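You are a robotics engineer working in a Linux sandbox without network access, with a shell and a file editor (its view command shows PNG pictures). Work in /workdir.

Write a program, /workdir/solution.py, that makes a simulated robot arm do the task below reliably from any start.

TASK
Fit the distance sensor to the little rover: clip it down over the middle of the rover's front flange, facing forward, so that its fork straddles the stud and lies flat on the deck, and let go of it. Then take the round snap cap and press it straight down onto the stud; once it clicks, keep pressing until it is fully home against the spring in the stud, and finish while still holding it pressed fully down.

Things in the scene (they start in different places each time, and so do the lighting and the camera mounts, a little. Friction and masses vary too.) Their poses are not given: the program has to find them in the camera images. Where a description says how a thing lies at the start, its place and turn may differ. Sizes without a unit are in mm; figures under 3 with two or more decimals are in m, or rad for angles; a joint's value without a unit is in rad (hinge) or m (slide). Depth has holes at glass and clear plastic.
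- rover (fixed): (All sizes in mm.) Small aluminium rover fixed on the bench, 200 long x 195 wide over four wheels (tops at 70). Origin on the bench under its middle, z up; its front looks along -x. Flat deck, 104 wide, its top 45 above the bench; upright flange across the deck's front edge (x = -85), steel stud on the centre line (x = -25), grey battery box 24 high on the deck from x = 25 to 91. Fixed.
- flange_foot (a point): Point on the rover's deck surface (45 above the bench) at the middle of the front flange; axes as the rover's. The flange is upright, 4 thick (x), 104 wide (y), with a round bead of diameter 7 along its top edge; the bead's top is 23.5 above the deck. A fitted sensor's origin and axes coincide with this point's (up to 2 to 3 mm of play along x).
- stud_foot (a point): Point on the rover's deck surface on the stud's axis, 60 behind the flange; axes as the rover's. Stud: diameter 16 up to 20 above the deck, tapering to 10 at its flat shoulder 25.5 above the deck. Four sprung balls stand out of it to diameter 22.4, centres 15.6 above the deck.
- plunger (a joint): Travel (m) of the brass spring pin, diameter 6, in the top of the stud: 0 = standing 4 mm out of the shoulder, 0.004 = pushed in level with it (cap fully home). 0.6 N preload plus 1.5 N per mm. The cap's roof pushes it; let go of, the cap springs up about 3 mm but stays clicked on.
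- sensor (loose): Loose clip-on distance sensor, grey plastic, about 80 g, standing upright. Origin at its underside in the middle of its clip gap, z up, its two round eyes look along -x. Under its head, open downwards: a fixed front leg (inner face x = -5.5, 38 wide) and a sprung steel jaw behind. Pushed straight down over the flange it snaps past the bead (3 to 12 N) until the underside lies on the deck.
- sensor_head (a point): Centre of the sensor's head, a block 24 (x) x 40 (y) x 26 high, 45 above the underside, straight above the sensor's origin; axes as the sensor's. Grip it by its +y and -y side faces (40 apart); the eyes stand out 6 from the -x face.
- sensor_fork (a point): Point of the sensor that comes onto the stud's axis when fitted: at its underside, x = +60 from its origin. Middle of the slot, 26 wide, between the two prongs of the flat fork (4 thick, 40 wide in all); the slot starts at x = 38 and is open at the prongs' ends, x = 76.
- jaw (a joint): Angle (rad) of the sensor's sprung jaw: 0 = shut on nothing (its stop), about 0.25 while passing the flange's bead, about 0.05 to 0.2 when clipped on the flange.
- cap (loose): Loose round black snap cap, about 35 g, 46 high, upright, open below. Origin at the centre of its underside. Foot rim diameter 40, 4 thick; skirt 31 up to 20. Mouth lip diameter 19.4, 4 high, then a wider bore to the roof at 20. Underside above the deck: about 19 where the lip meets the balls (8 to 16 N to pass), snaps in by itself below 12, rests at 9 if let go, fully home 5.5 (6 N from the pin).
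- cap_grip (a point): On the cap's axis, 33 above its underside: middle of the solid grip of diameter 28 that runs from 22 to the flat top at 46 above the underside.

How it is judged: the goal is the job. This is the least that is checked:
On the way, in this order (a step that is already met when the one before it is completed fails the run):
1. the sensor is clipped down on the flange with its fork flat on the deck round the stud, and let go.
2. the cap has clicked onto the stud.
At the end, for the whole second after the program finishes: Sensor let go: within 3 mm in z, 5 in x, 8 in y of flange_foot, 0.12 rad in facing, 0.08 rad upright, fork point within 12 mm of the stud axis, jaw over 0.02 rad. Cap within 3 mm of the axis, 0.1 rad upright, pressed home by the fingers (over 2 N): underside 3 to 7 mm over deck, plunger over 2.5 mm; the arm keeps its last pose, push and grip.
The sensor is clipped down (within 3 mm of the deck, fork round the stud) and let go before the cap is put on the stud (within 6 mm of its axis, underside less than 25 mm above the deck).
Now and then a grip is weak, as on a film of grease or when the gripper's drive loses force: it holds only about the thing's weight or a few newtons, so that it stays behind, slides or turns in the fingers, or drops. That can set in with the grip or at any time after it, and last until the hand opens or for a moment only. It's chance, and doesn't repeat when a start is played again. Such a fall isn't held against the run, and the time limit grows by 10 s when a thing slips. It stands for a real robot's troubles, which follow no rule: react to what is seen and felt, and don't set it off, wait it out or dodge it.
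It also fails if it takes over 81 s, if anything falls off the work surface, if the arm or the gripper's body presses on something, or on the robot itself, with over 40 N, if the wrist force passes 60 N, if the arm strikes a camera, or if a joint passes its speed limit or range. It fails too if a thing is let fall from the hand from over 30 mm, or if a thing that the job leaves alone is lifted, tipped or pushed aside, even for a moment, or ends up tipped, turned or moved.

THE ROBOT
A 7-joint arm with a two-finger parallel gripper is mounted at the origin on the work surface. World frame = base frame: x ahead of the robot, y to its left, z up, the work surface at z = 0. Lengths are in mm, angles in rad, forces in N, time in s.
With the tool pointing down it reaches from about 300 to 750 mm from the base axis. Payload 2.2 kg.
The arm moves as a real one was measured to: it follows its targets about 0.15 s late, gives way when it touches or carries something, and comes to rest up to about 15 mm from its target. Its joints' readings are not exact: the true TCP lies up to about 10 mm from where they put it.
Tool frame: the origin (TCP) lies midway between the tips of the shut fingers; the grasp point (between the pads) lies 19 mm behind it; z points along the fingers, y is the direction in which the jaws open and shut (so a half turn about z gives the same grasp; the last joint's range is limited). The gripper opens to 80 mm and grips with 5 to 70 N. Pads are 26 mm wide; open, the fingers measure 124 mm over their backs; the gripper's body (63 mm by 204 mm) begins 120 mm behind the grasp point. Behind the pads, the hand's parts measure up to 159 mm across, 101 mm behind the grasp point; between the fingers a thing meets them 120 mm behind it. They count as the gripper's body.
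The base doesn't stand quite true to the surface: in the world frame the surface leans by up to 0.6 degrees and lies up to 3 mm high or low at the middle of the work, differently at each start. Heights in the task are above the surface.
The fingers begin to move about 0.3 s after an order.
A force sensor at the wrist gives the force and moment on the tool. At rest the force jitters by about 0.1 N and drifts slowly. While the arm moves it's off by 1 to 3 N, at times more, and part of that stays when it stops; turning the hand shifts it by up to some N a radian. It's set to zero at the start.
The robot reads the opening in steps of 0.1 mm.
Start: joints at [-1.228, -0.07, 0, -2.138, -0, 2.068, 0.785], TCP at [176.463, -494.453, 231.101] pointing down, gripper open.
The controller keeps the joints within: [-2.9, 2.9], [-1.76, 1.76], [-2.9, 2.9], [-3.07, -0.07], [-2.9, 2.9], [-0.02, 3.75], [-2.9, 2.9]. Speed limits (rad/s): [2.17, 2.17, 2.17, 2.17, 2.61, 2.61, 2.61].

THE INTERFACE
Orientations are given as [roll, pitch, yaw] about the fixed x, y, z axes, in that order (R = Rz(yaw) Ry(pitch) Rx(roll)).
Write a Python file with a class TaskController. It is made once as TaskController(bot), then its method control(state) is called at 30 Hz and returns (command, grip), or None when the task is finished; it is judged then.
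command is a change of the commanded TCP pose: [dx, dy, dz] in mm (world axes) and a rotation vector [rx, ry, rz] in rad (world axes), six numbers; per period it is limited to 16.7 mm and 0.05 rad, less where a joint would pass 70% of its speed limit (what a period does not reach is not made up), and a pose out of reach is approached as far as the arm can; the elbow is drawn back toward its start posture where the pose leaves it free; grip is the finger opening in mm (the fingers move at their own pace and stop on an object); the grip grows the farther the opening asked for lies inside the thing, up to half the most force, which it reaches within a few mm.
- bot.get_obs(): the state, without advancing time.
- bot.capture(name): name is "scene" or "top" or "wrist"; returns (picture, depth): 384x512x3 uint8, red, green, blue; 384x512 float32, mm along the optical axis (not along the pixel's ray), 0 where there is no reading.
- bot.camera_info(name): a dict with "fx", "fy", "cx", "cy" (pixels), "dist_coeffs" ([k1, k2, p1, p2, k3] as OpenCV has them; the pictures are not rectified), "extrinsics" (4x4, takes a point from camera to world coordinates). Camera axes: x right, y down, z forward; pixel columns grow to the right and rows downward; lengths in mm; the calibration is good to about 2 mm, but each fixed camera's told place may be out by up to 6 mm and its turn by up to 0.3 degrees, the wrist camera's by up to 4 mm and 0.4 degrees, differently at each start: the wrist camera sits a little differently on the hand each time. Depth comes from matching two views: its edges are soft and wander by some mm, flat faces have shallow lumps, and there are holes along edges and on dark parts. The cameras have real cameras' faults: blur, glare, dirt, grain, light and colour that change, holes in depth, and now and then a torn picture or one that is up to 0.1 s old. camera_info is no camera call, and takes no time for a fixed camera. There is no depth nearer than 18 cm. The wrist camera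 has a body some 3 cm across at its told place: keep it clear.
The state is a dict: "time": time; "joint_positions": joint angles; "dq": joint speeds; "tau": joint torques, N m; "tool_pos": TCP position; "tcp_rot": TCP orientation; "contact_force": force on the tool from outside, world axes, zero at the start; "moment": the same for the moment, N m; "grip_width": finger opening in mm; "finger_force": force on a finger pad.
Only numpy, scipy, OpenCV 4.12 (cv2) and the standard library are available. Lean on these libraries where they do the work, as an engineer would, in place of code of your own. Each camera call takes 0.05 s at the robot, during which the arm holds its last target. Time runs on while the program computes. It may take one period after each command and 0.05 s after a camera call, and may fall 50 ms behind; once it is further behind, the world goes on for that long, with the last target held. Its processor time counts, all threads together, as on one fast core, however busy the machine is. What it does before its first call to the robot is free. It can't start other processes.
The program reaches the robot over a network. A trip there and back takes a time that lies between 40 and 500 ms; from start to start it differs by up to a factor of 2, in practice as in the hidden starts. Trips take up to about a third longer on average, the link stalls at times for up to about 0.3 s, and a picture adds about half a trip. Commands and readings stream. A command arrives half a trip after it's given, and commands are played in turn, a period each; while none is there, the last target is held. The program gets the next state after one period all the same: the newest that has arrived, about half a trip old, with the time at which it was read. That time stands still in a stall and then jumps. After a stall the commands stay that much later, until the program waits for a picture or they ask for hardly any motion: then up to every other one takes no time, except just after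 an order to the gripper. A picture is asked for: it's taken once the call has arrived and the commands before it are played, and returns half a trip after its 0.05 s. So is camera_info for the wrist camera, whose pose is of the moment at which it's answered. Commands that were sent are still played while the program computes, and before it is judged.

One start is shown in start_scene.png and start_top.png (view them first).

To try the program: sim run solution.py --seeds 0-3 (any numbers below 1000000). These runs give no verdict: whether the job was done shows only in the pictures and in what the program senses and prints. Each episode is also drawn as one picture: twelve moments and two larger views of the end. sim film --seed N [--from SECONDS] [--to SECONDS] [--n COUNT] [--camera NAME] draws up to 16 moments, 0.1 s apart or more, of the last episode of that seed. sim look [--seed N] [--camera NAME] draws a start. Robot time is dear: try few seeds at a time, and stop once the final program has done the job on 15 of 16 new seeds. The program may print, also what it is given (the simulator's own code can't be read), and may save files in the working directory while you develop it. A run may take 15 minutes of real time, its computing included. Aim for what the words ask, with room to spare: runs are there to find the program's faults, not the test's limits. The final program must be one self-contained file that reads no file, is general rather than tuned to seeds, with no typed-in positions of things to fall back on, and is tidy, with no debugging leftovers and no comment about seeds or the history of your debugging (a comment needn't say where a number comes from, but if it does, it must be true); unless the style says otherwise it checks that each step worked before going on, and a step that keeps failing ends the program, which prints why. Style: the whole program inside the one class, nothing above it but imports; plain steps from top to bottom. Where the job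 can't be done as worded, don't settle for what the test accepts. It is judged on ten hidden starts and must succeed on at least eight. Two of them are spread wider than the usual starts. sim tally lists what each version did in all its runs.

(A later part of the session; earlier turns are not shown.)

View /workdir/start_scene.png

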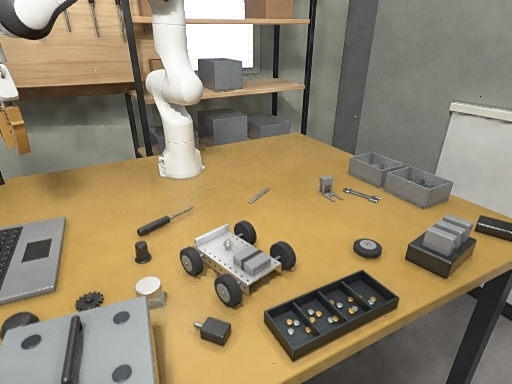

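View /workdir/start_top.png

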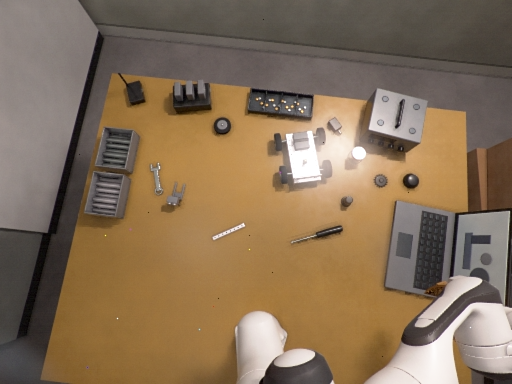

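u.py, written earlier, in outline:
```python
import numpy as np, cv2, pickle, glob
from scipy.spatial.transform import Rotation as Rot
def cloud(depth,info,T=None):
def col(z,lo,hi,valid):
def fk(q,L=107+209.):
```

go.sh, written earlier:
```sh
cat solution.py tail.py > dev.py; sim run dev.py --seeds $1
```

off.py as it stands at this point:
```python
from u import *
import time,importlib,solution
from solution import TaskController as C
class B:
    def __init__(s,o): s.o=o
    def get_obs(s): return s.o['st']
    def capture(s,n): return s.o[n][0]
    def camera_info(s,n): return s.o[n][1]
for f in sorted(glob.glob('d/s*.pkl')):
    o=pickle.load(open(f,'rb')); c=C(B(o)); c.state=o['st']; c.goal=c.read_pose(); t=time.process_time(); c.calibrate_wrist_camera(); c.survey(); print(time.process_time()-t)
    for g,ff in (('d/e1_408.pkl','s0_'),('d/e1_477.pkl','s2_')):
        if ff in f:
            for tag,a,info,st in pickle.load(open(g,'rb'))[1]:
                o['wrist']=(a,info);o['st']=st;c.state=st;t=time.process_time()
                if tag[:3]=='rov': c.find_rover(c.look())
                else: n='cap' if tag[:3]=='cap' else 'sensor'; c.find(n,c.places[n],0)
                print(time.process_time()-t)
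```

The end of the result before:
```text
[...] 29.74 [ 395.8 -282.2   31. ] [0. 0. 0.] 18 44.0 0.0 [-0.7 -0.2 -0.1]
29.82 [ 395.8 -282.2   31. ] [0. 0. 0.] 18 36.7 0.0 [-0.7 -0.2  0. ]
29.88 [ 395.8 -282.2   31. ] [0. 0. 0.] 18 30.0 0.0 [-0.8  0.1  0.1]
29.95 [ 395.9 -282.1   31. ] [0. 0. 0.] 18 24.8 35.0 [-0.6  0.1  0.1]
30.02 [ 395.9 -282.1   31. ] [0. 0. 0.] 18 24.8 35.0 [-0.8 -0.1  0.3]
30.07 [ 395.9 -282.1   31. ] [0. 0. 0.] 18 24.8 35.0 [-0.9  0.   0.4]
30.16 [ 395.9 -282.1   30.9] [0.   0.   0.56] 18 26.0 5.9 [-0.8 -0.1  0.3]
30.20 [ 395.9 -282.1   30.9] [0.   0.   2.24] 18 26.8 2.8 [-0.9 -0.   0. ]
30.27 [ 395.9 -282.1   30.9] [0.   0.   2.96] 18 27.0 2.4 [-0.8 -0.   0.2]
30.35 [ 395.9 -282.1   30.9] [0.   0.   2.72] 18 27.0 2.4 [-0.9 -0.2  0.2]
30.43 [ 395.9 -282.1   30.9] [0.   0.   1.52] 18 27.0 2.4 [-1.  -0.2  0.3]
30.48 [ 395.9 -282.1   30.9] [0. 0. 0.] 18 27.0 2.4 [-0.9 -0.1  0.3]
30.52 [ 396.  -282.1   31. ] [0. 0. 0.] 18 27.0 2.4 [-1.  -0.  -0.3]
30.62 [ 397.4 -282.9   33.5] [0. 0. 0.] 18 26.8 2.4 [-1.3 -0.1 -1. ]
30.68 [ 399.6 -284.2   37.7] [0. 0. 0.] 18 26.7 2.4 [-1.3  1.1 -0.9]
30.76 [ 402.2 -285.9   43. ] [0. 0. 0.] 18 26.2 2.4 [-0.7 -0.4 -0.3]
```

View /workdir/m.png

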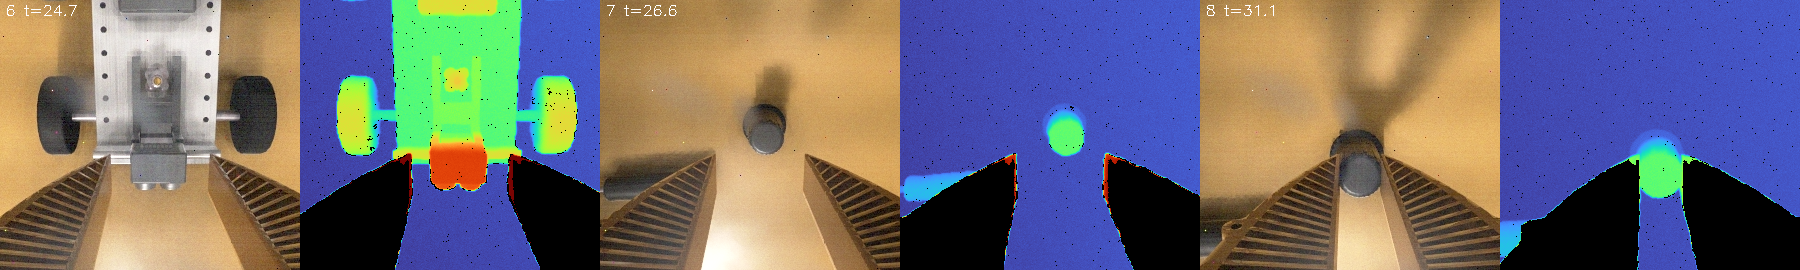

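```bash
cd /workdir; cp solution.py v1.py; cat > solution.py <<'E'
from collections import deque

import cv2
import numpy as np
from scipy import ndimage
from scipy.optimize import least_squares
from scipy.spatial.transform import Rotation
from scipy.special import expit


class TaskController:
    """Clips the sensor onto the rover's flange, then presses the cap home on the stud.

    The fixed cameras give rough places, the wrist camera's depth gives exact poses.
    Poses are 4x4 matrices in mm; the rover's pose is that of its flange foot.
    Steps that move the arm are generators that yield one command per period.
    """

    class Setback(Exception):
        """A step did not work out: the part is let go, looked for and taken again."""

    DT = 1 / 30
    GAIN = 0.15                             # share of the pose error corrected per period
    ATTEMPTS = 5
    FIRM_GRIP = 15                          # N on a finger pad
    HOLD_FORCE, MOST_FORCE = 14, 28         # N downwards: once home, and on the way there
    DECK = 45
    DOWN = np.diag([1.0, -1.0, -1.0, 1.0])  # from an upright part's axes to the hand's

    # Level cuts through things, as seen from above: (height of the cut, height up to which
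    # the thing reaches, boxes), each box as (middle x, middle y, half x, half y, rounding).
    ROVER_CUTS = [(-2.5, 2.5, [(85, 0, 99.5, 51.5, 0)]),                          # deck
                  (19.5, 26, [(0, 0, 3.5, 52, 0), (143, 0, 32.5, 28.5, 0)]),      # bead, battery
                  (22.5, 32, [(60, 0, 0, 0, 6.6)])]                               # stud
    FORK = (2, 6.5, [(44, 16.5, 32, 3.5, 0), (44, -16.5, 32, 3.5, 0), (29, 0, 9, 20, 0)])
    HEAD = (56, 61, [(0, 0, 11.7, 19.5, 0)])
    RIM = (2, 9, [(0, 0, 0, 0, 19.4)])
    CROWN = (44, 49, [(0, 0, 0, 0, 13.5)])

    # top: height; size: of the top face; tips: fingertips above the underside when gripped;
    # seat: x and z on the rover when home; carry: underside above the deck on the way there.
    PARTS = {
        "sensor": dict(top=58, size=(24, 40), tips=34, seat=(0, 0), carry=58, lid=HEAD, foot=FORK),
        "cap": dict(top=46, size=(28, 28), tips=24, seat=(60, 5.5), carry=80, lid=CROWN, foot=RIM),
    }

    def __init__(self, bot):
        self.bot = bot
        self.state = None
        self.grip = 80.0
        self.commanded = None       # the pose that all commands so far add up to
        self.sent = deque(maxlen=40)
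        self.clock = 0.0
        self.backlog = 0.0          # how much later than usual commands are played after a stall
        self.trips = []
        self.rays = {}
        self.lens = None
        self.mount = None           # wrist camera in the hand's frame
        self.lean = np.eye(3)       # from the hand's read orientation to its seen one
        self.bench = 0.0
        self.rover = None
        self.places = {}            # where to look for each part, likeliest first
        self.held = None            # the gripped part in the hand's frame
        self.holding = False
        self.steps = self.job()

    def control(self, state):
        self.state = state
        self.clock = max(self.clock + self.DT, state["time"])
        self.backlog = max(self.backlog, self.clock - state["time"])
        try:
            step = next(self.steps, None)
        except RuntimeError as reason:
            print("Stopped:", reason)
            return None
        return None if step is None else (step, self.grip)

    # ------------------------------------------------------------------ the job

    def job(self):
        self.commanded = self.hand()
        self.calibrate_wrist_camera()
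        self.survey()
        yield from self.fit("sensor")
        print("The sensor is clipped on and let go.")
        yield from self.fit("cap")
        print("The cap is held pressed home.")

    def fit(self, name):
        """Take a part to its seat. The sensor is let go and checked, the cap stays held."""
        for attempt in range(self.ATTEMPTS + 1):
            part = yield from self.locate(name)
            if name == "sensor" and self.is_home(name, part):
                return
            if attempt == self.ATTEMPTS:
                raise RuntimeError(f"the {name} is not home after {attempt} attempts")
            try:
                part = yield from self.grasp(name, part)
                if not self.is_entered(name, part):
                    yield from self.lift(name, part)
                    yield from self.carry(name, self.seat(name))
                    yield from self.align(name, part)
                yield from self.press(name)
                if name == "cap":
                    return
            except self.Setback as reason:
                print(f"{self.state['time']:.1f} s, {name}: {reason}")
            yield from self.let_go(name)

    def locate(self, name):
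        """Look down on the part's likely places until it is seen."""
        self.grip = self.PARTS[name]["size"][1] + 26
        for place in self.places[name][:3]:
            for back, height in ((25, 165), (60, 240)):
                yield from self.move(self.pose(*place, self.bench + height, self.yaw_of(self.rover))
                                     @ self.pose(-back, 0, 0) @ self.DOWN)
                yield from self.wait(self.lag())
                view = self.look()
                part = self.find_part(name, view, place)
                if part is not None:
                    if np.linalg.norm(self.offset(name, part)[0]) < 40:
                        self.find_rover(view)
                    return part
        raise RuntimeError(f"the {name} is nowhere to be seen standing upright")

    def grasp(self, name, part):
        """Take a closer look from just above the part, come down on it and close the fingers."""
        spec = self.PARTS[name]
        self.held = np.linalg.inv(self.pose(0, 0, spec["tips"]) @ self.DOWN)
        yield from self.move(self.raised(self.hand_for(part), spec["top"] - spec["tips"] + 32))
        yield from self.wait(self.lag())
        closer = self.find_part(name, self.look(), part[:2, 3], self.yaw_of(part))
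        part = part if closer is None else closer
        target = self.hand_for(part)
        yield from self.descend(target, speed=45, tolerance=2)
        if np.linalg.norm(self.difference(target, self.hand())[:3]) > 5:
            raise self.Setback("the fingers did not get round it")
        self.grip = spec["size"][1] - 12
        for _ in range(round(0.5 / self.DT)):
            yield from self.send(self.correction(target, speed=10))
        yield from self.wait(self.lag() + 0.25)
        self.holding = True
        if not self.grip_is_firm():
            raise self.Setback("no firm grip")
        self.held = np.linalg.inv(self.hand()) @ part
        self.held[1, 3] = 0
        return part

    def lift(self, name, origin):
        """Lift the part a little and see that it has come along."""
        yield from self.move(self.raised(self.hand(), 22))
        yield from self.wait(self.lag())
        if not (self.track_held(name, self.look(), slide=3.5, turn=0.06) and self.grip_is_firm()):
            yield from self.set_down(origin)
            raise self.Setback("it slipped on being lifted")

    def carry(self, name, destination):
        """Go straight up to a height that clears the rover, then over to the destination."""
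        height = self.rover[2, 3] + self.PARTS[name]["carry"]
        for pose in (self.hand() @ self.held, destination):
            yield from self.move(self.hand_for(self.raised(pose, height - pose[2, 3])), speed=280)
        yield from self.wait(self.lag())

    def align(self, name, origin):
        """Bring the part to just above the stud's tip, seeing part and rover in the same picture."""
        for close in (False, True):
            if close:
                target = self.hand_for(self.raised(self.seat(name), 36))
                yield from self.move(self.raised(target, 20))
                yield from self.wait(self.lag())
                yield from self.descend(target, speed=25, tolerance=2.5)
            for _ in range(3):
                view = self.look()
                if self.find_rover(view):
                    break
            else:
                yield from self.put_back(name, origin)
                raise self.Setback("the rover is not seen clearly")
            if not self.track_held(name, view, slide=6, turn=0.15):
                yield from self.put_back(name, origin)
                raise self.Setback("it has shifted in the fingers")

    def press(self, name):
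        """Push the part down past its snap, then see that it is home under a steady force."""
        home = self.PARTS[name]["seat"][1]
        target = self.hand_for(self.seat(name))
        unloaded = self.state["contact_force"].copy()
        steady = stuck = 0
        for _ in range(round(9 / self.DT)):
            force = self.state["contact_force"] - unloaded
            x, y, height = self.offset(name, self.hand() @ self.held)[0]
            is_down = height < home + 2.5
            wanted = self.HOLD_FORCE if is_down else self.MOST_FORCE
            step = self.correction(target, speed=0)
            step[2] = -np.clip(2 * (wanted - force[2]), -15, 15) * self.DT
            if force[2] > 3:        # in contact: give way sideways
                step[:2] = 0.5 * force[:2] * self.DT
            elif height > 24:       # above the seat: go down only while lined up with it
                step[2] *= np.clip(3 - np.hypot(x, y), 0, 1)
            yield from self.send(step)
            steady = steady + 1 if is_down and abs(force[2] - wanted) < 3 else 0
            stuck = stuck + 1 if force[2] > self.MOST_FORCE - 4 else 0
            if height < home - 4 or (height < 19 and not self.grip_is_firm()):
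                raise self.Setback("it slips in the fingers under the push")
            if steady > 8 or stuck > 30:
                break
        if steady <= 8:
            yield from self.move(self.raised(self.hand(), 0))
            raise self.Setback("it does not go home")
        view = self.look()
        self.find_rover(view)
        if not (self.track_held(name, view, slide=4, turn=0.1) and self.is_home(name, self.hand() @ self.held)
                and self.grip_is_firm()):
            raise self.Setback("it is not seen firmly held at home")

    def put_back(self, name, origin):
        yield from self.carry(name, origin)
        yield from self.move(self.raised(self.hand_for(origin), 30))
        yield from self.wait(self.lag())
        yield from self.set_down(origin)

    def set_down(self, place):
        """Lower the held part until it bears on what is below."""
        target = self.raised(self.hand_for(place), -3)
        unloaded = self.state["contact_force"][2]
        for _ in range(round(3 / self.DT)):
            if self.state["contact_force"][2] - unloaded > 3 or self.hand()[2, 3] < target[2, 3] + 2:
                return
            yield from self.send(self.correction(target, speed=20))

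    def let_go(self, name):
        """Take the push off, open the fingers and leave upwards."""
        self.holding = False
        self.places[name].insert(0, (self.hand() @ self.held)[:2, 3])
        rest = self.raised(self.hand(), 2)
        yield from self.move(rest)
        self.grip = self.PARTS[name]["size"][1] + 26
        yield from self.wait(0.7)
        yield from self.move(self.raised(rest, max(0, self.bench + 150 - rest[2, 3])))

    def grip_is_firm(self):
        return self.state["finger_force"] > self.FIRM_GRIP

    def seat(self, name):
        """The part's pose over its seat, taken down to the deck."""
        return self.rover @ self.pose(self.PARTS[name]["seat"][0], 0, 0)

    def offset(self, name, part):
        """The part's position, tilt and turn relative to its seat on the deck."""
        relative = np.linalg.inv(self.seat(name)) @ part
        turn = abs(self.yaw_of(relative)) if name == "sensor" else 0
        return relative[:3, 3], np.arccos(min(1, relative[2, 2])), turn

    def is_entered(self, name, part):
        (x, y, z), tilt, turn = self.offset(name, part)
        return np.hypot(x, y) < 4 and z < 21 and tilt < 0.12 and turn < 0.06

    def is_home(self, name, part):
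        (x, y, z), tilt, turn = self.offset(name, part)
        play = (4.5, 6) if name == "sensor" else (2.8, 2.8)
        return (abs(x) < play[0] and abs(y) < play[1] and abs(z - self.PARTS[name]["seat"][1]) < 1.8
                and tilt < 0.06 and turn < 0.09)

    # ------------------------------------------------------------------ moving

    def send(self, step):
        """Give one command, keep account of it, and notice a part that has left the fingers."""
        self.commanded[:3, 3] += step[:3]
        self.commanded[:3, :3] = Rotation.from_rotvec(step[3:]).as_matrix() @ self.commanded[:3, :3]
        self.sent.append((self.clock, step))
        if not step.any():
            self.backlog = max(0.0, self.backlog - self.DT / 2)
        yield step
        if self.holding and self.state["grip_width"] < self.grip + 2:
            raise self.Setback("it is no longer in the fingers")

    def wait(self, seconds):
        for _ in range(round(seconds / self.DT)):
            yield from self.send(np.zeros(6))

    def move(self, target, speed=400):
        """A smooth straight move of the commanded pose; the arm ends some mm from it."""
        way = self.difference(target, self.commanded)
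        distance, angle = np.linalg.norm(way[:3]), np.linalg.norm(way[3:])
        seconds = max(1.5 * distance / speed, np.sqrt(distance / 200), 1.5 * angle, 0.2)
        u = np.linspace(0, 1, int(seconds / self.DT) + 2)
        for share in np.diff(u * u * (3 - 2 * u)):
            yield from self.send(way * share)

    def descend(self, target, speed, tolerance):
        """Come down on a pose through a narrowing funnel, steering by the measured pose."""
        for _ in range(round(4 / self.DT)):
            error = self.difference(target, self.hand())
            aside, above = np.hypot(*error[:2]), -error[2]
            if above < 1.5 and aside < tolerance:
                return
            pace = np.clip((tolerance + 0.25 * above - aside) / 2 + 1, 0, 1)
            yield from self.send(self.correction(target, speed * pace))

    def correction(self, target, speed):
        """One step towards a pose, allowing for the commands that have not shown yet.

        It never leads upwards: reversing the joints against their friction swings the tool aside.
        """
        shown_until = self.state["time"] - self.lag()
        pending = sum(step * np.clip((time - shown_until) / 0.2 + 0.5, 0, 1) for time, step in self.sent)
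        step = self.GAIN * (self.difference(target, self.hand()) - pending)
        step[2] = np.clip(step[2], -speed * self.DT, 0)
        return step

    def lag(self):
        """Seconds from giving a command to reading its effect."""
        return np.median(self.trips) + 0.18 + self.backlog

    # ------------------------------------------------------------------ seeing

    def capture(self, camera, lens):
        """Depth as (raw, smoothed) images of points in the camera's frame, NaN where there is none."""
        before = self.bot.get_obs()["time"]
        depth = self.bot.capture(camera)[1]
        self.state = self.bot.get_obs()
        self.trips.append(max(0.04, (self.state["time"] - before - 0.05) / 1.5))
        self.clock, self.backlog = self.state["time"], 0.0
        if camera not in self.rays:
            matrix = np.array([[lens["fx"], 0, lens["cx"]], [0, lens["fy"], lens["cy"]], [0, 0, 1]])
            pixels = np.indices(depth.shape, np.float32)[::-1].reshape(2, -1).T.copy()
            rays = cv2.undistortPoints(pixels[:, None], matrix, np.asarray(lens["dist_coeffs"]))
            self.rays[camera] = np.dstack([rays.reshape(*depth.shape, 2), np.ones_like(depth)])
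        smoothed = cv2.medianBlur(depth, 5 if camera == "wrist" else 3)
        return [self.rays[camera] * np.where(d > 0, d, np.nan)[..., None] for d in (depth, smoothed)]

    def calibrate_wrist_camera(self):
        """Correct the camera's told place by where it sees the inner faces of the fingertips."""
        self.lens = self.bot.camera_info("wrist")
        self.mount = np.linalg.inv(self.hand()) @ self.lens["extrinsics"]
        points = self.apply(self.mount, self.capture("wrist", self.lens)[0].reshape(-1, 3))
        points = points[(points[:, 2] < 8) & (abs(points[:, 0]) < 22)]
        errors = []
        for y in np.array([0.5, -0.5]) * self.state["grip_width"]:
            near = points[abs(points[:, 1] - y) < 6]
            if len(near) < 60:
                return
            seen_y = np.percentile(near[:, 1], 50, method="nearest")
            face = near[abs(near[:, 1] - seen_y) < 0.5]
            # With a true mount the depth picture shows the face ending at about x = 11, z = -6.
            errors.append([np.percentile(face[:, 0], 97) - 11, seen_y - y, np.percentile(face[:, 2], 90) + 6])
        self.mount[:3, 3] -= np.clip(np.mean(errors, axis=0), -4, 4)

    def survey(self):
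        """Rough pose of the rover and likely places of the parts, from the fixed cameras."""
        cell, corner = 4.0, np.array([150.0, -650.0])
        relief = np.full((181, 326), -1, np.float32)
        candidates = {name: [] for name in self.PARTS}
        for camera, doubt, size_error in (("top", 0, 4), ("scene", 1.5, 12)):
            lens = self.bot.camera_info(camera)
            points = self.apply(lens["extrinsics"], self.capture(camera, lens)[1])
            usable = (abs(points[..., 0] - 510) < 360) & (abs(points[..., 1]) < 650)
            plane = self.fit_plane(points[usable & (abs(points[..., 2]) < 25)][::7], (12, 7, 6, 5))
            points[..., 2] -= points[..., :2] @ plane[:2] + plane[2]
            heights = np.full_like(relief, -1)
            cells = np.round((points[usable][:, :2] - corner) / cell).astype(int)
            np.maximum.at(heights, tuple(cells.T), np.clip(points[usable][:, 2], 0, 75).astype(np.float32))
            relief = np.where(relief < 0, cv2.morphologyEx(heights, cv2.MORPH_CLOSE, np.ones((3, 3))), relief)
            for blob in self.blobs(points, usable & (points[..., 2] > 30), 10):
                top = np.percentile(blob[:, 2], 80)
                lid = blob[blob[:, 2] > top - 10]
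                for name, spec in self.PARTS.items():
                    misfit = np.r_[(top + 2 - spec["top"]) / 2.5, (self.extent(lid) + 2 - spec["size"]) / size_error]
                    candidates[name].append((np.linalg.norm(misfit) + doubt, lid[:, :2].mean(axis=0)))

        x, y = (np.indices((65, 65)) - 32) * cell
        model = np.zeros((65, 65), np.float32)
        model[(abs(x) < 100) & (abs(y) < 52)] = self.DECK
        model[(abs(abs(x) - 65) < 32) & (abs(abs(y) - 86) < 12)] = 62
        model[((abs(x - 58) < 33) & (abs(y) < 29)) | ((abs(x + 85) < 4) & (abs(y) < 52))] = 69
        matches = []
        for degrees in range(-180, 180, 4):
            turned = cv2.warpAffine(model, cv2.getRotationMatrix2D((32, 32), degrees, 1), (65, 65))
            _, score, _, (column, row) = cv2.minMaxLoc(cv2.matchTemplate(relief, turned, cv2.TM_CCOEFF_NORMED))
            matches.append((score, row, column, degrees))
        score, row, column, degrees = max(matches)
        if score < 0.55:
            raise RuntimeError("the fixed cameras do not show the rover")
        middle = corner + cell * np.array([row + 32, column + 32])
        self.rover = self.pose(*middle, self.DECK, np.radians(degrees)) @ self.pose(-85, 0, 0)

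        for name in self.PARTS:
            self.places[name] = []
            for _, place in sorted(candidates[name], key=lambda candidate: candidate[0]):
                on_rover = np.all(abs(self.apply(np.linalg.inv(self.rover), np.r_[place, 0])[:2] - [85, 0]) < 105)
                if not on_rover and all(np.linalg.norm(place - other) > 40 for other in self.places[name]):
                    self.places[name].append(place)

    def look(self):
        """A wrist view as (points, smoothed image of points) in the hand's frame.

        The joints' readings leave the hand's tilt uncertain, so it is set by the bench in the view.
        """
        raw, smoothed = (self.apply(self.mount, image) for image in self.capture("wrist", self.lens))
        points = self.apply(self.hand(), smoothed[::5, ::5].reshape(-1, 3)) - np.r_[self.hand()[:2, 3], 0]
        bench = points[(abs(points[:, 2] - self.bench) < 16) & (np.hypot(*points[:, :2].T) < 250)]
        if len(bench) > 300:
            slope_x, slope_y, self.bench = self.fit_plane(bench, (6, 3, 1.5, 1))
            levelling = Rotation.from_rotvec([-slope_y, slope_x, 0]).as_matrix()
            self.lean = levelling @ self.lean
            self.commanded[:3, :3] = levelling @ self.commanded[:3, :3]
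        return raw[np.isfinite(raw[..., 0])], smoothed

    def find_part(self, name, view, place, yaw=None):
        """The pose of the loose part, found by its flat top face, or None."""
        spec = self.PARTS[name]
        hand = self.hand()
        image = self.apply(hand, view[1])
        heights = np.nan_to_num(image[..., 2] - self.bench, nan=-100).astype(np.float32)
        flat = (cv2.morphologyEx(heights, cv2.MORPH_GRADIENT, np.ones((3, 3))) < 2) & (heights > spec["top"] - 8)
        faces = [face for face in self.blobs(image, flat, 80) if np.all(abs(self.extent(face) + 4 - spec["size"]) < 10)]
        for face in sorted(faces, key=lambda face: np.linalg.norm(face[:, :2].mean(axis=0) - place)):
            plane = self.fit_plane(face, (6, 2, 1))
            x, y = np.median(face[:, :2], axis=0)
            part = self.pose(x, y, plane @ [x, y, 1])
            if np.hypot(*plane[:2]) > 0.05:
                part[:3, :3] = Rotation.from_rotvec([plane[1], -plane[0], 0]).as_matrix()
            part = part @ self.pose(0, 0, -spec["top"])
            local = self.apply(np.linalg.inv(part) @ hand, view[0][::2])
            local = local[np.hypot(*local[:, :2].T) < 90]
            if yaw is None:
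                turn = self.fork_direction(local) if name == "sensor" else self.free_direction(local)
            part = part @ self.pose(0, 0, 0, turn if yaw is None else yaw)
            cuts = [spec["lid"], spec["foot"]] if name == "sensor" else [spec["lid"]]
            found, misfits = self.fit_cuts(view, np.linalg.inv(hand) @ part, cuts, (2, 0.8), name == "sensor")
            if max(misfits) < 0.22:
                return hand @ found
        return None

    def fork_direction(self, points):
        """The turn about z at which the fork's outline best covers points at the fork's height."""
        points = points[points[:, 2] < 7]
        votes = np.where(points[:, 2] > 2, 1, -1)
        return max(np.radians(np.arange(-180, 180, 4)), key=lambda yaw: votes[
            self.outline(points[:, :2] @ self.pose(0, 0, 0, yaw)[:2, :2], self.FORK[2]) < 0].sum())

    def free_direction(self, points):
        """A turn of the hand near the rover's own at which the fingers have room beside the cap."""
        points = points[(points[:, 2] > 18) & (points[:, 2] < 70) & (np.hypot(*points[:, :2].T) > 24)]

        def crowding(yaw):
            x, y = (points[:, :2] @ self.pose(0, 0, 0, yaw)[:2, :2]).T
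            return np.sum((abs(x) < 18) & (abs(y) < 45)) // 25

        return min(self.yaw_of(self.rover) + np.array([0, 0.4, -0.4, 0.8, -0.8, 1.2, -1.2]), key=crowding)

    def find_rover(self, view):
        """Refine the rover's pose; False if the view does not bear it out."""
        hand = self.hand()
        rover = self.raised(self.rover, self.bench + self.DECK - self.rover[2, 3])
        x, y, z = self.apply(np.linalg.inv(rover) @ hand, view[0]).T
        deck = z[(abs(x - 70) < 60) & (abs(y) < 50) & (abs(z) < 3)]
        if len(deck) < 200:
            return False
        guess = np.linalg.inv(hand) @ self.raised(rover, np.median(deck))
        found, misfits = self.fit_cuts(view, guess, self.ROVER_CUTS, (6, 2.5, 0.8), True)
        if max(misfits[:2]) > 0.22:
            return False
        self.rover = hand @ found
        return True

    def track_held(self, name, view, slide, turn):
        """Measure the gripped part by its fork or rim; False if it has moved more than allowed."""
        foot = self.PARTS[name]["foot"]
        held = self.held
        for _ in range(2):
            local = self.apply(np.linalg.inv(held), view[0])
            local = local[abs(local[:, 2] - 4) < 6]
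            face = local[self.outline(local[:, :2], foot[2]) < -0.7]
            face = face[face[:, 0] > 22] if name == "sensor" else face[np.hypot(*face[:, :2].T) > 17]
            if len(face) < (200 if name == "sensor" else 12):
                return False
            slope, _, height = self.fit_plane(face, (4, 1.5, 1.2)) if name == "sensor" else (0, 0, np.median(face[:, 2]))
            shift = self.pose(0, 0, height - 4)
            shift[:3, :3] = Rotation.from_rotvec([0, -slope, 0]).as_matrix()
            held, misfits = self.fit_cuts(view, held @ shift, [foot], (1.5, 0.8), name == "sensor")
        change = self.difference(held, self.held)
        if misfits[0] > 0.22 or np.linalg.norm(change[:3]) > slide or np.linalg.norm(change[3:]) > turn:
            return False
        self.held = held
        return True

    def fit_cuts(self, view, guess, cuts, blurs, may_turn):
        """Slide and turn a pose (in the hand's frame) until the cuts' outlines match the view.

        A ray that ends above a cut must cross it inside the outline, one that ends below must
        cross it outside. Returns the pose and, per cut, the share of rays near the outline that disagree.
        """
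        radians_per_mm = may_turn / 50

        def errors(change):
            turn = self.pose(0, 0, 0, change[2] * radians_per_mm)[:2, :2]
            return [expit(-2 * self.outline((xy - change[:2]) @ turn, boxes) / blur) - stopped
                    for xy, stopped, boxes in samples]

        for blur in blurs:
            points = self.apply(np.linalg.inv(guess), view[0][::max(1, int(1.5 * blur))])
            eye = self.apply(np.linalg.inv(guess), self.mount[:3, 3])
            samples = []
            for height, reach, boxes in cuts:
                ends = points[points[:, 2] < reach]
                crossings = eye[:2] + (ends[:, :2] - eye[:2]) * ((eye[2] - height) / (eye[2] - ends[:, 2:]))
                near = abs(self.outline(crossings, boxes)) < 4 * blur
                samples.append((crossings[near], ends[near, 2] > height, boxes))
            change = least_squares(lambda change: np.concatenate(errors(change) + [0.05 * change]),
                                   np.zeros(3), method="lm", xtol=1e-2, ftol=1e-3).x
            guess = guess @ self.pose(change[0], change[1], 0, change[2] * radians_per_mm)
        return guess, [np.mean(abs(error) > 0.5) if len(error) > 50 else 1.0 for error in errors(change)]

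    # ------------------------------------------------------------------ geometry

    def hand(self):
        pose = self.pose(*self.state["tool_pos"])
        pose[:3, :3] = self.lean @ Rotation.from_euler("xyz", self.state["tcp_rot"]).as_matrix()
        return pose

    def hand_for(self, part):
        """The hand's pose that puts the gripped part at a given pose."""
        return part @ np.linalg.inv(self.held)

    def raised(self, pose, height):
        return self.pose(0, 0, height) @ pose

    @staticmethod
    def pose(x, y, z, yaw=0.0):
        c, s = np.cos(yaw), np.sin(yaw)
        return np.array([[c, -s, 0, x], [s, c, 0, y], [0, 0, 1, z], [0, 0, 0, 1]], float)

    @staticmethod
    def yaw_of(pose):
        return np.arctan2(pose[1, 0], pose[0, 0])

    @staticmethod
    def apply(pose, points):
        return (points.reshape(-1, 3) @ pose[:3, :3].T + pose[:3, 3]).reshape(points.shape)

    @staticmethod
    def difference(target, pose):
        """Shift and rotation vector that take a pose to a target."""
        return np.r_[target[:3, 3] - pose[:3, 3], Rotation.from_matrix(target[:3, :3] @ pose[:3, :3].T).as_rotvec()]

    @staticmethod
    def outline(xy, boxes):
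        """Signed distance to the outline of rounded boxes, negative inside."""
        distances = []
        for x, y, half_x, half_y, rounding in boxes:
            dx, dy = abs(xy[:, 0] - x) - half_x, abs(xy[:, 1] - y) - half_y
            outside = np.hypot(np.maximum(dx, 0), np.maximum(dy, 0))
            distances.append(outside + np.minimum(np.maximum(dx, dy), 0) - rounding)
        return np.min(distances, axis=0)

    @staticmethod
    def fit_plane(points, tolerances):
        """(a, b, c) of z = ax + by + c, leaving out points beyond each tolerance in turn."""
        terms = np.c_[points[:, :2], np.ones(len(points))]
        plane = np.array([0, 0, np.median(points[:, 2])])
        for tolerance in tolerances:
            close = abs(terms @ plane - points[:, 2]) < tolerance
            plane = np.linalg.lstsq(terms[close], points[close, 2], rcond=None)[0]
        return plane

    @staticmethod
    def blobs(image, mask, least):
        """The points of each connected patch of a mask that has enough pixels."""
        labels, _ = ndimage.label(mask)
        patches = (image[box][labels[box] == label] for label, box in enumerate(ndimage.find_objects(labels), 1))
        return [patch for patch in patches if len(patch) >= least]

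    @staticmethod
    def extent(points):
        """Short and long side of the smallest rectangle round points seen from above."""
        return np.sort(cv2.minAreaRect(points[:, :2].astype(np.float32))[1])
E
cat >> tail.py <<'E'
    def fit_cuts(s,*a):
        r=super().fit_cuts(*a); s._m=np.round(r[1],2); return r
    def _p(s,*a): print('  %.1f'%s.state['time'],*a)
    def _f(s,T): return None if T is None else np.r_[T[:3,3].round(1),round(s.yaw_of(T),3),round(np.arccos(min(1,abs(T[2,2]))),3)].tolist()
    def find_part(s,*a):
        s._m=None; r=super().find_part(*a); s._p('find',a[0],s._f(r),s._m,'bench %.1f'%s.bench); return r
    def find_rover(s,v):
        r=super().find_rover(v); s._p('rover',r,s._f(s.rover)[:4],s._m); return r
    def track_held(s,n,v,**k):
        s._m=None; h=s.held; r=super().track_held(n,v,**k); s._p('held',r,s._f(s.held),'d',(s.held-h)[:3,3].round(1),s._m,'off',s.offset(n,s.hand()@s.held)[0].round(1)); return r
    def is_home(s,n,p):
        r=super().is_home(n,p); o=s.offset(n,p)
        if np.linalg.norm(o[0])<60: s._p('HOME',r,o[0].round(1),round(o[1],3),round(o[2],3),'F',s.state['contact_force'].round(1))
        return r
    def press(s,n):
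        w=0
        for st in super().press(n):
            o=s.offset(n,s.hand()@s.held)[0]
            if 19<o[2]<29 and np.hypot(*o[:2])>w: w=np.hypot(*o[:2])
            yield st
        s._p('worst entry %.1f'%w)
E
cat > off.py <<'E'
from u import *
import time,sys
exec(open('solution.py').read()+open('tail.py').read())
class B:
    def get_obs(s): return s.st
    def capture(s,n): return s.o[n][0]
    def camera_info(s,n): return s.o[n][1]
for f in sorted(glob.glob('d/s*.pkl')):
    b=B();b.o=o=pickle.load(open(f,'rb'));b.st=o['st']; c=TaskController(b); c.state=o['st']; c.commanded=c.hand(); t=time.process_time(); c.calibrate_wrist_camera(); c.survey(); print(round(time.process_time()-t,2),c._f(c.rover),{k:np.round(v[:3]).tolist() for k,v in c.places.items()})
    for g,ff in (('d/e1_408.pkl','s0_'),('d/e1_477.pkl','s2_')):
        if ff in f:
            for tag,a,info,st in pickle.load(open(g,'rb'))[1]:
                o['wrist']=(a,info);b.st=st;c.state=st;t=time.process_time()
                if tag[:3]=='rov': c.find_rover(c.look());print(c.rover[2,3]-c.bench)
                else: n='cap' if tag[:3]=='cap' else 'sensor'; c.find_part(n,c.look(),c.places[n][0])
                print(round(time.process_time()-t,2))
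E
OMP_NUM_THREADS=1 OPENBLAS_NUM_THREADS=1 python3 off.py
```

```text
0.28 [584.3, -49.4, 45.0, 0.279, 0.0] {'sensor': [[408.0, -243.0], [394.0, 187.0], [689.0, -257.0]], 'cap': [[390.0, 198.0], [619.0, -513.0], [838.0, 609.0]]}
  2.9 find sensor [413.9, -263.1, 3.2, 0.05, 0.0] [0.05 0.06] bench 3.0
0.16
  4.3 find sensor [414.5, -262.2, 3.4, 0.054, 0.0] [0.05 0.06] bench 3.2
0.16
  7.0 rover True [590.0, -69.3, 47.4, 0.303] [0.08 0.08 0.08]
45.228321343018045
0.14
  8.5 rover True [590.0, -68.4, 47.4, 0.305] [0.09 0.07 0.05]
45.1778652329246
0.11
  11.3 find cap [401.1, 188.0, 3.0, 0.305, 0.0] [0.04] bench 2.8
0.06
  12.7 find cap [399.9, 189.8, 3.2, 0.705, 0.0] [0.05] bench 3.0
0.07
0.26 [501.2, -55.9, 45.0, 0.07, 0.0] {'sensor': [[423.0, -240.0], [703.0, -236.0], [437.0, 201.0]], 'cap': [[437.0, 201.0], [423.0, -240.0], [833.0, 599.0]]}
0.27 [484.3, -66.6, 45.0, -0.279, 0.0] {'sensor': [[477.0, -342.0], [395.0, 357.0], [722.0, -266.0]], 'cap': [[393.0, 361.0], [627.0, -513.0], [477.0, -342.0]]}
  2.9 find sensor [475.1, -352.8, 0.2, -0.799, 0.0] [0.07 0.07] bench 0.4
0.14
  4.3 find sensor [476.1, -351.9, 0.0, -0.794, 0.0] [0.05 0.07] bench 0.2
0.19
  6.8 rover True [478.5, -73.1, 46.7, -0.3] [0.05 0.06 0.06]
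44.93442056659674
0.11
  8.4 rover True [478.9, -71.1, 46.5, -0.297] [0.06 0.06 0.07]
44.92418171936984
0.12
  11.8 find cap [398.2, 359.4, 4.7, -0.297, 0.0] [0.06] bench 4.7
0.06
  13.3 find cap [397.1, 361.5, 4.6, -0.697, 0.0] [0.04] bench 4.7
0.06
0.23 [550.1, -36.9, 45.0, -0.349, 0.0] {'sensor': [[399.0, -188.0], [470.0, 412.0], [708.0, -265.0]], 'cap': [[470.0, 412.0], [622.0, -512.0], [444.0, 635.0]]}
0.26 [516.3, -14.6, 45.0, -0.279, 0.0] {'sensor': [[536.0, -212.0], [761.0, -244.0], [482.0, 287.0]], 'cap': [[482.0, 287.0], [609.0, -516.0], [845.0, 626.0]]}
0.26 [593.8, 77.8, 45.0, -0.14, 0.0] {'sensor': [[445.0, 234.0], [433.0, -328.0], [674.0, -288.0]], 'cap': [[426.0, -328.0], [615.0, -517.0], [860.0, 620.0]]}
0.26 [601.2, -108.1, 45.0, -0.07, 0.0] {'sensor': [[480.0, 364.0], [391.0, -277.0], [680.0, -311.0]], 'cap': [[391.0, -277.0], [623.0, -511.0], [834.0, 593.0]]}
0.24 [490.9, 71.7, 45.0, -0.209, 0.0] {'sensor': [[537.0, -305.0], [437.0, 276.0], [690.0, -258.0]], 'cap': [[437.0, 276.0], [537.0, -305.0], [618.0, -523.0]]}
```

```bash
cd /workdir; python3 - <<'E'
s=open('solution.py').read()
s=s.replace('''cuts = [spec["lid"], spec["foot"]] if name == "sensor" else [spec["lid"]]''','''cuts = [spec["lid"], spec["foot"]]''')
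open('solution.py','w').write(s)
E
OMP_NUM_THREADS=1 python3 off.py | grep "find cap"; sh go.sh 6-9
```

```text
  11.3 find cap [401.3, 188.0, 3.0, 0.305, 0.0] [0.04 0.09] bench 2.8
  12.7 find cap [400.1, 189.9, 3.2, 0.705, 0.0] [0.06 0.11] bench 3.0
  11.8 find cap [398.2, 359.5, 4.7, -0.297, 0.0] [0.06 0.08] bench 4.7
  13.3 find cap [397.3, 361.6, 4.6, -0.697, 0.0] [0.04 0.09] bench 4.7
seed 6: ran (45.19 s, 1.48 s of it while the program computed)
  peaks (forces smoothed over 0.04 s; joint_speed as a share of its limit): {'wrist_N': 20.51, 'joint_speed': 0.4}
  printed:
      5.2 find sensor [493.7, 367.1, 7.6, -0.082, 0.0] [0.08 0.07] bench 7.7
      6.5 find sensor [493.4, 367.7, 7.7, -0.073, 0.0] [0.06 0.05] bench 7.9
      10.8 held True [-1.8, 0.2, 33.6, -0.005, 0.003] d [-1.6  0.2 -0.2] [0.08] off [-136.9  468.8  -18.4]
      15.1 rover True [599.6, -109.3, 51.9, -0.097] [0.04 0.08 0.05]
      15.1 held True [-1.7, -0.2, 33.6, 0.002, 0.004] d [ 0.  -0.4 -0. ] [0.09] off [ 3.1 -0.8 48.7]
      18.6 rover True [600.1, -109.4, 51.7, -0.098] [0.04 0.07 0.05]
      18.6 held True [-1.6, -0.0, 33.6, -0.003, 0.003] d [0.1 0.2 0. ] [0.08] off [-1.3 -0.2 36.3]
      23.1 rover True [599.1, -108.9, 51.4, -0.095] [0.06 0.05 0.08]
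      23.1 held True [-1.9, -0.2, 33.4, 0.001, 0.005] d [-0.3 -0.2 -0.2] [0.06] off [ 2.1 -0.3 -0.2]
      23.1 HOME True [ 2.1 -0.3 -0.2] 0.003 0.006 F [-2.2  0.3 13.8]
      23.1 worst entry 2.0
      25.9 find sensor [601.3, -110.6, 51.5, -0.096, 0.0] [0.08 0.09] bench 6.5
      25.9 rover True [599.3, -109.7, 51.5, -0.098] [0.05 0.07 0.07]
      25.9 HOME True [ 2.  -0.7 -0. ] 0.0 0.002 F [-0.6 -0.1 -0.1]
    The sensor is clipped on and let go.
      27.9 find cap [395.5, -282.8, 7.2, -0.098, 0.0] [0.08 0.12] bench 7.3
      29.3 find cap [396.2, -282.0, 7.2, -0.098, 0.0] [0.04 0.1 ] bench 7.3
      33.7 held True [-1.0, -0.1, 23.8, -0.001, 0.004] d [-0.5 -0.1 -0.3] [0.04] off [-240.3 -192.9  -24. ]
      36.9 rover True [600.0, -109.2, 51.6, -0.098] [0.03 0.07 1.  ]
      36.9 held True [-1.1, 0.2, 23.8, -0.001, 0.004] d [-0.1  0.3  0. ] [0.04] off [ 1.5  1.2 78. ]
      39.6 rover True [600.2, -108.7, 51.5, -0.1] [0.03 0.05 1.  ]
      39.6 held True [-1.1, 0.0, 23.9, -0.001, 0.004] d [ 0.  -0.2  0.1] [0.04] off [-0.3 -0.8 36.7]
      43.6 rover True [599.6, -108.7, 51.1, -0.097] [0.06 0.06 1.  ]
      43.6 held True [-1.2, 0.1, 23.2, -0.001, 0.004] d [-0.1  0.  -0.7] [0.04] off [0.8 0.  5.7]
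      43.6 HOME True [0.8 0.  5.7] 0.005 0 F [-2.2  0.3 14.3]
      43.6 worst entry 0.1
    The cap is held pressed home.
    REC 27710
seed 7: ran (50.5 s, 1.35 s of it while the program computed)
  peaks (forces smoothed over 0.04 s; joint_speed as a share of its limit): {'wrist_N': 19.48, 'joint_speed': 0.41}
  printed:
      3.4 find sensor [539.5, -310.0, 3.2, 0.548, 0.0] [0.07 0.08] bench 3.1
      5.3 find sensor [540.1, -311.3, 3.2, 0.552, 0.0] [0.07 0.07] bench 3.2
      10.2 held True [1.4, 0.0, 32.3, -0.012, 0.001] d [ 1.5  0.  -0.7] [0.08] off [ 134.4 -367.3  -22. ]
      14.1 rover True [491.8, 67.9, 50.9, -0.198] [0.06 0.05 0.07]
      14.1 held True [1.3, -0.1, 32.2, -0.007, 0.0] d [-0.  -0.1 -0. ] [0.09] off [-4.   4.4 49.1]
      16.7 rover True [492.0, 68.0, 50.9, -0.196] [0.06 0.06 0.08]
      16.7 held True [1.3, -0.1, 32.1, -0.008, 0.001] d [-0.1  0.  -0.1] [0.08] off [-1.  -1.1 36.6]
      21.0 rover True [491.9, 68.7, 50.8, -0.196] [0.07 0.05 0.07]
      21.0 held True [1.3, 0.1, 32.1, -0.007, 0.002] d [ 0.   0.2 -0.1] [0.07] off [ 2.  -0.1  0.2]
      21.0 HOME True [ 2.  -0.1  0.2] 0.004 0.001 F [-1.8 -0.8 12.6]
      21.0 worst entry 0.9
      23.8 find sensor [493.0, 67.0, 50.9, -0.201, 0.0] [0.07 0.09] bench 5.6
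      23.8 rover True [491.5, 67.2, 50.7, -0.199] [0.04 0.09 0.07]
      23.8 HOME True [1.5 0.1 0.2] 0.0 0.002 F [-0.2  0.1 -0.1]
    The sensor is clipped on and let go.
      25.7 find cap [445.0, 277.7, 7.4, -0.199, 0.0] [0.08 0.12] bench 7.4
      27.1 find cap [445.4, 278.4, 7.4, -0.199, 0.0] [0.04 0.1 ] bench 7.3
    30.5 s, cap: no firm grip
      33.3 find cap [443.8, 275.7, 7.1, -0.199, 0.0] [0.05 0.13] bench 7.0
      34.7 find cap [444.9, 277.6, 7.6, -0.199, 0.0] [0.04 0.13] bench 7.6
      39.1 held True [-0.5, -0.3, 23.8, -0.0, 0.0] d [-0.6 -0.3 -0.5] [0.05] off [-144.4  200.7  -22.9]
      41.9 rover True [492.0, 67.3, 51.5, -0.199] [0.03 0.05 1.  ]
      41.9 held True [-0.8, -0.3, 28.8, -0.0, 0.0] d [-0.3 -0.   5. ] [0.03] off [ 2.  -2.2 72.6]
      45.1 rover True [492.4, 67.8, 51.4, -0.199] [0.05 0.05 1.  ]
      45.1 held True [-0.7, -0.2, 28.6, -0.0, 0.0] d [ 0.2  0.2 -0.2] [0.05] off [ 0.9 -0.2 37. ]
      49.0 rover True [492.4, 67.9, 51.2, -0.197] [0.08 0.1  1.  ]
      49.0 held True [-0.7, -0.1, 28.6, -0.0, 0.0] d [-0.   0.1 -0. ] [0.04] off [0.3 1.  5.7]
      49.0 HOME True [0.3 1.  5.7] 0.004 0 F [-2.4 -0.8 14.3]
      49.0 worst entry 0.4
    The cap is held pressed home.
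    REC 22261
seed 8: ran (42.17 s, 1.27 s of it while the program computed)
  peaks (forces smoothed over 0.04 s; joint_speed as a share of its limit): {'wrist_N': 23.09, 'joint_speed': 0.41}
  printed:
      4.9 find sensor [530.3, 234.1, 3.5, -0.246, 0.0] [0.1  0.08] bench 3.4
      6.4 find sensor [530.5, 235.2, 3.6, -0.24, 0.0] [0.05 0.05] bench 3.6
      10.7 held True [-1.5, 0.1, 33.8, -0.015, 0.003] d [-1.4  0.1 -0.2] [0.08] off [ 46.2 222.8 -22.6]
      13.5 rover True [532.1, 7.8, 49.0, 0.189] [0.06 0.06 0.06]
      13.5 held True [-1.5, -0.0, 33.8, -0.014, 0.002] d [ 0.  -0.1  0. ] [0.09] off [ 0.5 -3.2 50.6]
      16.3 rover True [532.1, 7.9, 48.9, 0.189] [0.07 0.06 0.04]
      16.3 held True [-1.5, 0.0, 33.6, -0.015, 0.005] d [-0.   0.  -0.1] [0.08] off [-1.3  0.1 36.5]
      20.5 rover True [531.9, 8.2, 48.9, 0.191] [0.07 0.05 0.05]
      20.5 held True [-1.5, 0.2, 33.6, -0.018, 0.004] d [-0.   0.2 -0. ] [0.06] off [ 2.1 -0.3 -0.3]
      20.5 HOME True [ 2.1 -0.3 -0.3] 0.005 0.003 F [-0.4  0.2 12.2]
      20.5 worst entry 0.8
      23.3 find sensor [533.3, 7.7, 48.3, 0.189, 0.0] [0.07 0.07] bench 3.1
      23.3 rover True [531.4, 7.3, 48.3, 0.188] [0.04 0.07 0.07]
      23.3 HOME True [ 2.  0. -0.] 0.0 0.001 F [ 0.8  0.  -0.2]
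    The sensor is clipped on and let go.
      25.4 find cap [447.6, -289.1, 4.5, 0.188, 0.0] [0.08 0.12] bench 4.5
      26.8 find cap [448.6, -287.8, 4.5, 0.188, 0.0] [0.04 0.12] bench 4.5
      30.8 held True [-1.4, 0.0, 23.9, -0.003, 0.008] d [-0.1  0.  -0.4] [0.02] off [-191.2 -276.4  -23.3]
      34.1 rover True [532.3, 8.2, 49.1, 0.187] [0.05 0.08 1.  ]
      34.1 held True [-1.4, 0.2, 23.8, -0.003, 0.008] d [-0.1  0.2 -0.1] [0.03] off [ 0.9  0.6 77.8]
      36.6 rover True [532.6, 8.3, 48.9, 0.19] [0.05 0.06 1.  ]
      36.6 held True [-1.3, 0.3, 23.7, -0.003, 0.008] d [ 0.1  0.1 -0. ] [0.06] off [-0.4 -1.4 37. ]
      40.6 rover True [532.1, 8.7, 48.8, 0.189] [0.08 0.09 1.  ]
      40.6 held True [-1.5, 0.0, 23.1, -0.003, 0.008] d [-0.1 -0.2 -0.6] [0.05] off [ 0.9 -0.   5.7]
      40.6 HOME True [ 0.9 -0.   5.7] 0.007 0 F [-0.7 -0.  16. ]
      40.6 worst entry 1.6
    The cap is held pressed home.
    REC 26755
seed 9: ran (82.28 s, 3.4 s of it while the program computed)
  peaks (forces smoothed over 0.04 s; joint_speed as a share of its limit): {'wrist_N': 15.85, 'joint_speed': 0.34}
  printed:
      4.7 find sensor [544.4, 274.6, 2.9, 0.115, 0.0] [0.08 0.06] bench 2.8
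      5.9 find sensor [544.1, 275.7, 3.4, 0.114, 0.0] [0.05 0.06] bench 3.4
      10.1 held True [-1.4, -0.1, 34.0, -0.006, 0.003] d [-1.  -0.1  0. ] [0.08] off [117.9 236.8 -22.5]
      13.0 rover True [476.5, 16.4, 49.3, 0.185] [0.06 0.07 0.05]
      13.0 held True [-1.4, 0.0, 34.2, -0.009, 0.003] d [-0.   0.1  0.2] [0.09] off [ 4.1 -0.6 51. ]
      15.4 rover True [476.4, 16.6, 49.1, 0.185] [0.07 0.06 0.06]
      15.4 held True [-1.4, -0.2, 34.0, -0.005, 0.002] d [ 0.  -0.2 -0.2] [0.09] off [-1.1  0.3 36.2]
      19.6 rover True [475.7, 16.9, 49.1, 0.186] [0.08 0.05 0.06]
      19.6 held True [-1.2, 0.1, 33.8, -0.008, 0.003] d [ 0.2  0.3 -0.2] [0.06] off [ 2.5 -0.6 -0.1]
      19.6 HOME True [ 2.5 -0.6 -0.1] 0.002 0.001 F [-1.9  0.4 12.7]
      19.6 worst entry 1.1
      22.4 find sensor [479.1, 16.7, 49.4, 0.175, 0.076] [0.1  0.05] bench 3.7
      22.4 rover True [475.6, 16.3, 48.8, 0.184] [0.04 0.05 0.07]
      22.4 HOME False [ 3.5 -0.2  0.6] 0.076 0.009 F [-0.4  0.3 -0.2]
      23.6 find sensor [479.5, 16.9, 50.2, 0.182, 0.066] [0.07 0.06] bench 4.5
      28.5 rover True [475.8, 16.9, 49.2, 0.187] [0.08 0.04 0.05]
      28.5 held True [-0.7, 0.3, 34.0, -0.003, 0.007] d [-0.6  0.3 -0.2] [0.06] off [ 2.4 -0.9 -0.1]
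      28.5 HOME True [ 2.4 -0.9 -0.1] 0.005 0.001 F [-4.6 -1.6 15. ]
      28.5 worst entry 0.0
      31.2 find sensor [479.3, 16.0, 49.4, 0.184, 0.077] [0.08 0.08] bench 3.7
      31.2 rover True [475.5, 16.2, 48.8, 0.183] [0.03 0.06 0.06]
      31.2 HOME False [ 3.7 -0.8  0.6] 0.077 0.0 F [-0.6  0.4 -0.2]
      32.3 find sensor [479.7, 16.7, 50.2, 0.182, 0.07] [0.07 0.05] bench 4.5
      36.5 held True [-0.6, -0.2, 34.3, 0.002, 0.002] d [-0.5 -0.2  0.2] [0.09] off [ 3.   0.1 18. ]
      37.8 rover True [476.2, 16.5, 47.9, 0.186] [0.05 0.07 0.07]
      37.8 held True [-0.6, -0.3, 34.1, 0.003, 0.0] d [ 0.  -0.1 -0.2] [0.1] off [ 2.   1.4 56.5]
      40.6 rover True [477.0, 16.6, 49.2, 0.185] [0.06 0.07 0.06]
      40.6 held True [-0.5, -0.3, 34.1, 0.002, 0.002] d [ 0. -0. -0.] [0.1] off [-1.7  0.1 35.3]
      44.8 rover True [475.8, 16.8, 49.2, 0.187] [0.08 0.06 0.05]
      44.8 held True [-0.5, 0.0, 34.0, -0.0, 0.002] d [ 0.   0.3 -0.1] [0.05] off [ 2.3 -1.  -0.1]
      44.8 HOME True [ 2.3 -1.  -0.1] 0.005 0.0 F [-2.5  0.6 13.2]
      44.8 worst entry 1.3
      47.5 find sensor [479.0, 16.1, 49.4, 0.178, 0.072] [0.09 0.06] bench 3.8
      47.5 rover True [475.6, 16.3, 48.8, 0.184] [0.04 0.07 0.07]
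      47.5 HOME False [ 3.3 -0.8  0.6] 0.072 0.005 F [-0.2  0.2 -0.3]
      48.7 find sensor [479.7, 16.4, 50.2, 0.184, 0.067] [0.06 0.07] bench 4.5
      52.9 held True [-0.5, 0.0, 34.3, -0.001, 0.005] d [-0.4  0.   0.1] [0.08] off [ 2.9 -0.4 18. ]
      54.2 rover True [476.2, 16.5, 47.9, 0.184] [0.06 0.06 0.06]
      54.2 held True [-0.5, -0.2, 34.2, 0.004, 0.003] d [ 0.  -0.3 -0.2] [0.09] off [ 2.1  2.2 56.5]
      57.1 rover True [477.0, 16.5, 49.2, 0.185] [0.05 0.05 0.06]
      57.1 held True [-0.6, -0.1, 34.3, 0.0, 0.006] d [-0.   0.2  0.1] [0.09] off [-1.7 -0.2 35.1]
      61.4 rover True [475.7, 16.8, 49.1, 0.187] [0.08 0.05 0.06]
      61.4 held True [-0.3, -0.0, 34.1, 0.0, 0.002] d [ 0.3  0.  -0.2] [0.06] off [ 2.5 -0.7 -0.2]
      61.4 HOME True [ 2.5 -0.7 -0.2] 0.003 0.002 F [-3.2  0.2 15.4]
      61.4 worst entry 1.2
      64.2 find sensor [479.4, 16.4, 49.5, 0.178, 0.081] [0.07 0.06] bench 3.8
      64.2 rover True [475.4, 16.3, 48.9, 0.183] [0.04 0.06 0.05]
      64.2 HOME False [ 3.9 -0.7  0.6] 0.081 0.005 F [-0.4  0.4 -0. ]
      65.4 find sensor [479.8, 16.6, 50.3, 0.187, 0.069] [0.06 0.06] bench 4.6
      69.3 held True [-0.8, -0.2, 34.6, 0.004, 0.004] d [-0.5 -0.2  0.3] [0.08] off [ 3.  -0.  17.8]
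      70.6 rover True [476.5, 16.5, 48.2, 0.185] [0.05 0.08 0.06]
      70.6 held True [-0.8, -0.3, 34.6, 0.005, 0.005] d [-0.1 -0.1 -0. ] [0.09] off [ 1.6  1.  56.5]
      73.8 rover True [477.2, 16.6, 49.2, 0.184] [0.06 0.06 0.06]
      73.8 held True [-0.8, -0.2, 34.5, 0.005, 0.004] d [ 0.   0.1 -0.1] [0.1] off [-1.5 -0.3 35.6]
      77.9 rover True [475.8, 16.8, 49.1, 0.187] [0.08 0.06 0.05]
      77.9 held True [-0.7, -0.2, 34.3, 0.006, 0.002] d [ 0.1 -0.  -0.2] [0.05] off [ 2.3 -0.4 -0.1]
      77.9 HOME True [ 2.3 -0.4 -0.1] 0.002 0.005 F [-2.9  0.4 12.6]
      77.9 worst entry 1.1
      80.6 find sensor [479.3, 16.1, 49.4, 0.184, 0.075] [0.07 0.06] bench 3.8
      80.6 rover True [475.7, 16.4, 48.9, 0.183] [0.06 0.06 0.08]
      80.6 HOME False [ 3.6 -1.   0.6] 0.075 0.001 F [-0.9  0.3  0.1]
    Stopped: the sensor is not home after 5 attempts
    REC 24993
seed 6 drawn, picture: /workdir/pics/film_20_6.png
seed 7 drawn, picture: /workdir/pics/film_20_7.png
seed 8 drawn, picture: /workdir/pics/film_20_8.png
seed 9 drawn, picture: /workdir/pics/film_20_9.png
4 run
```

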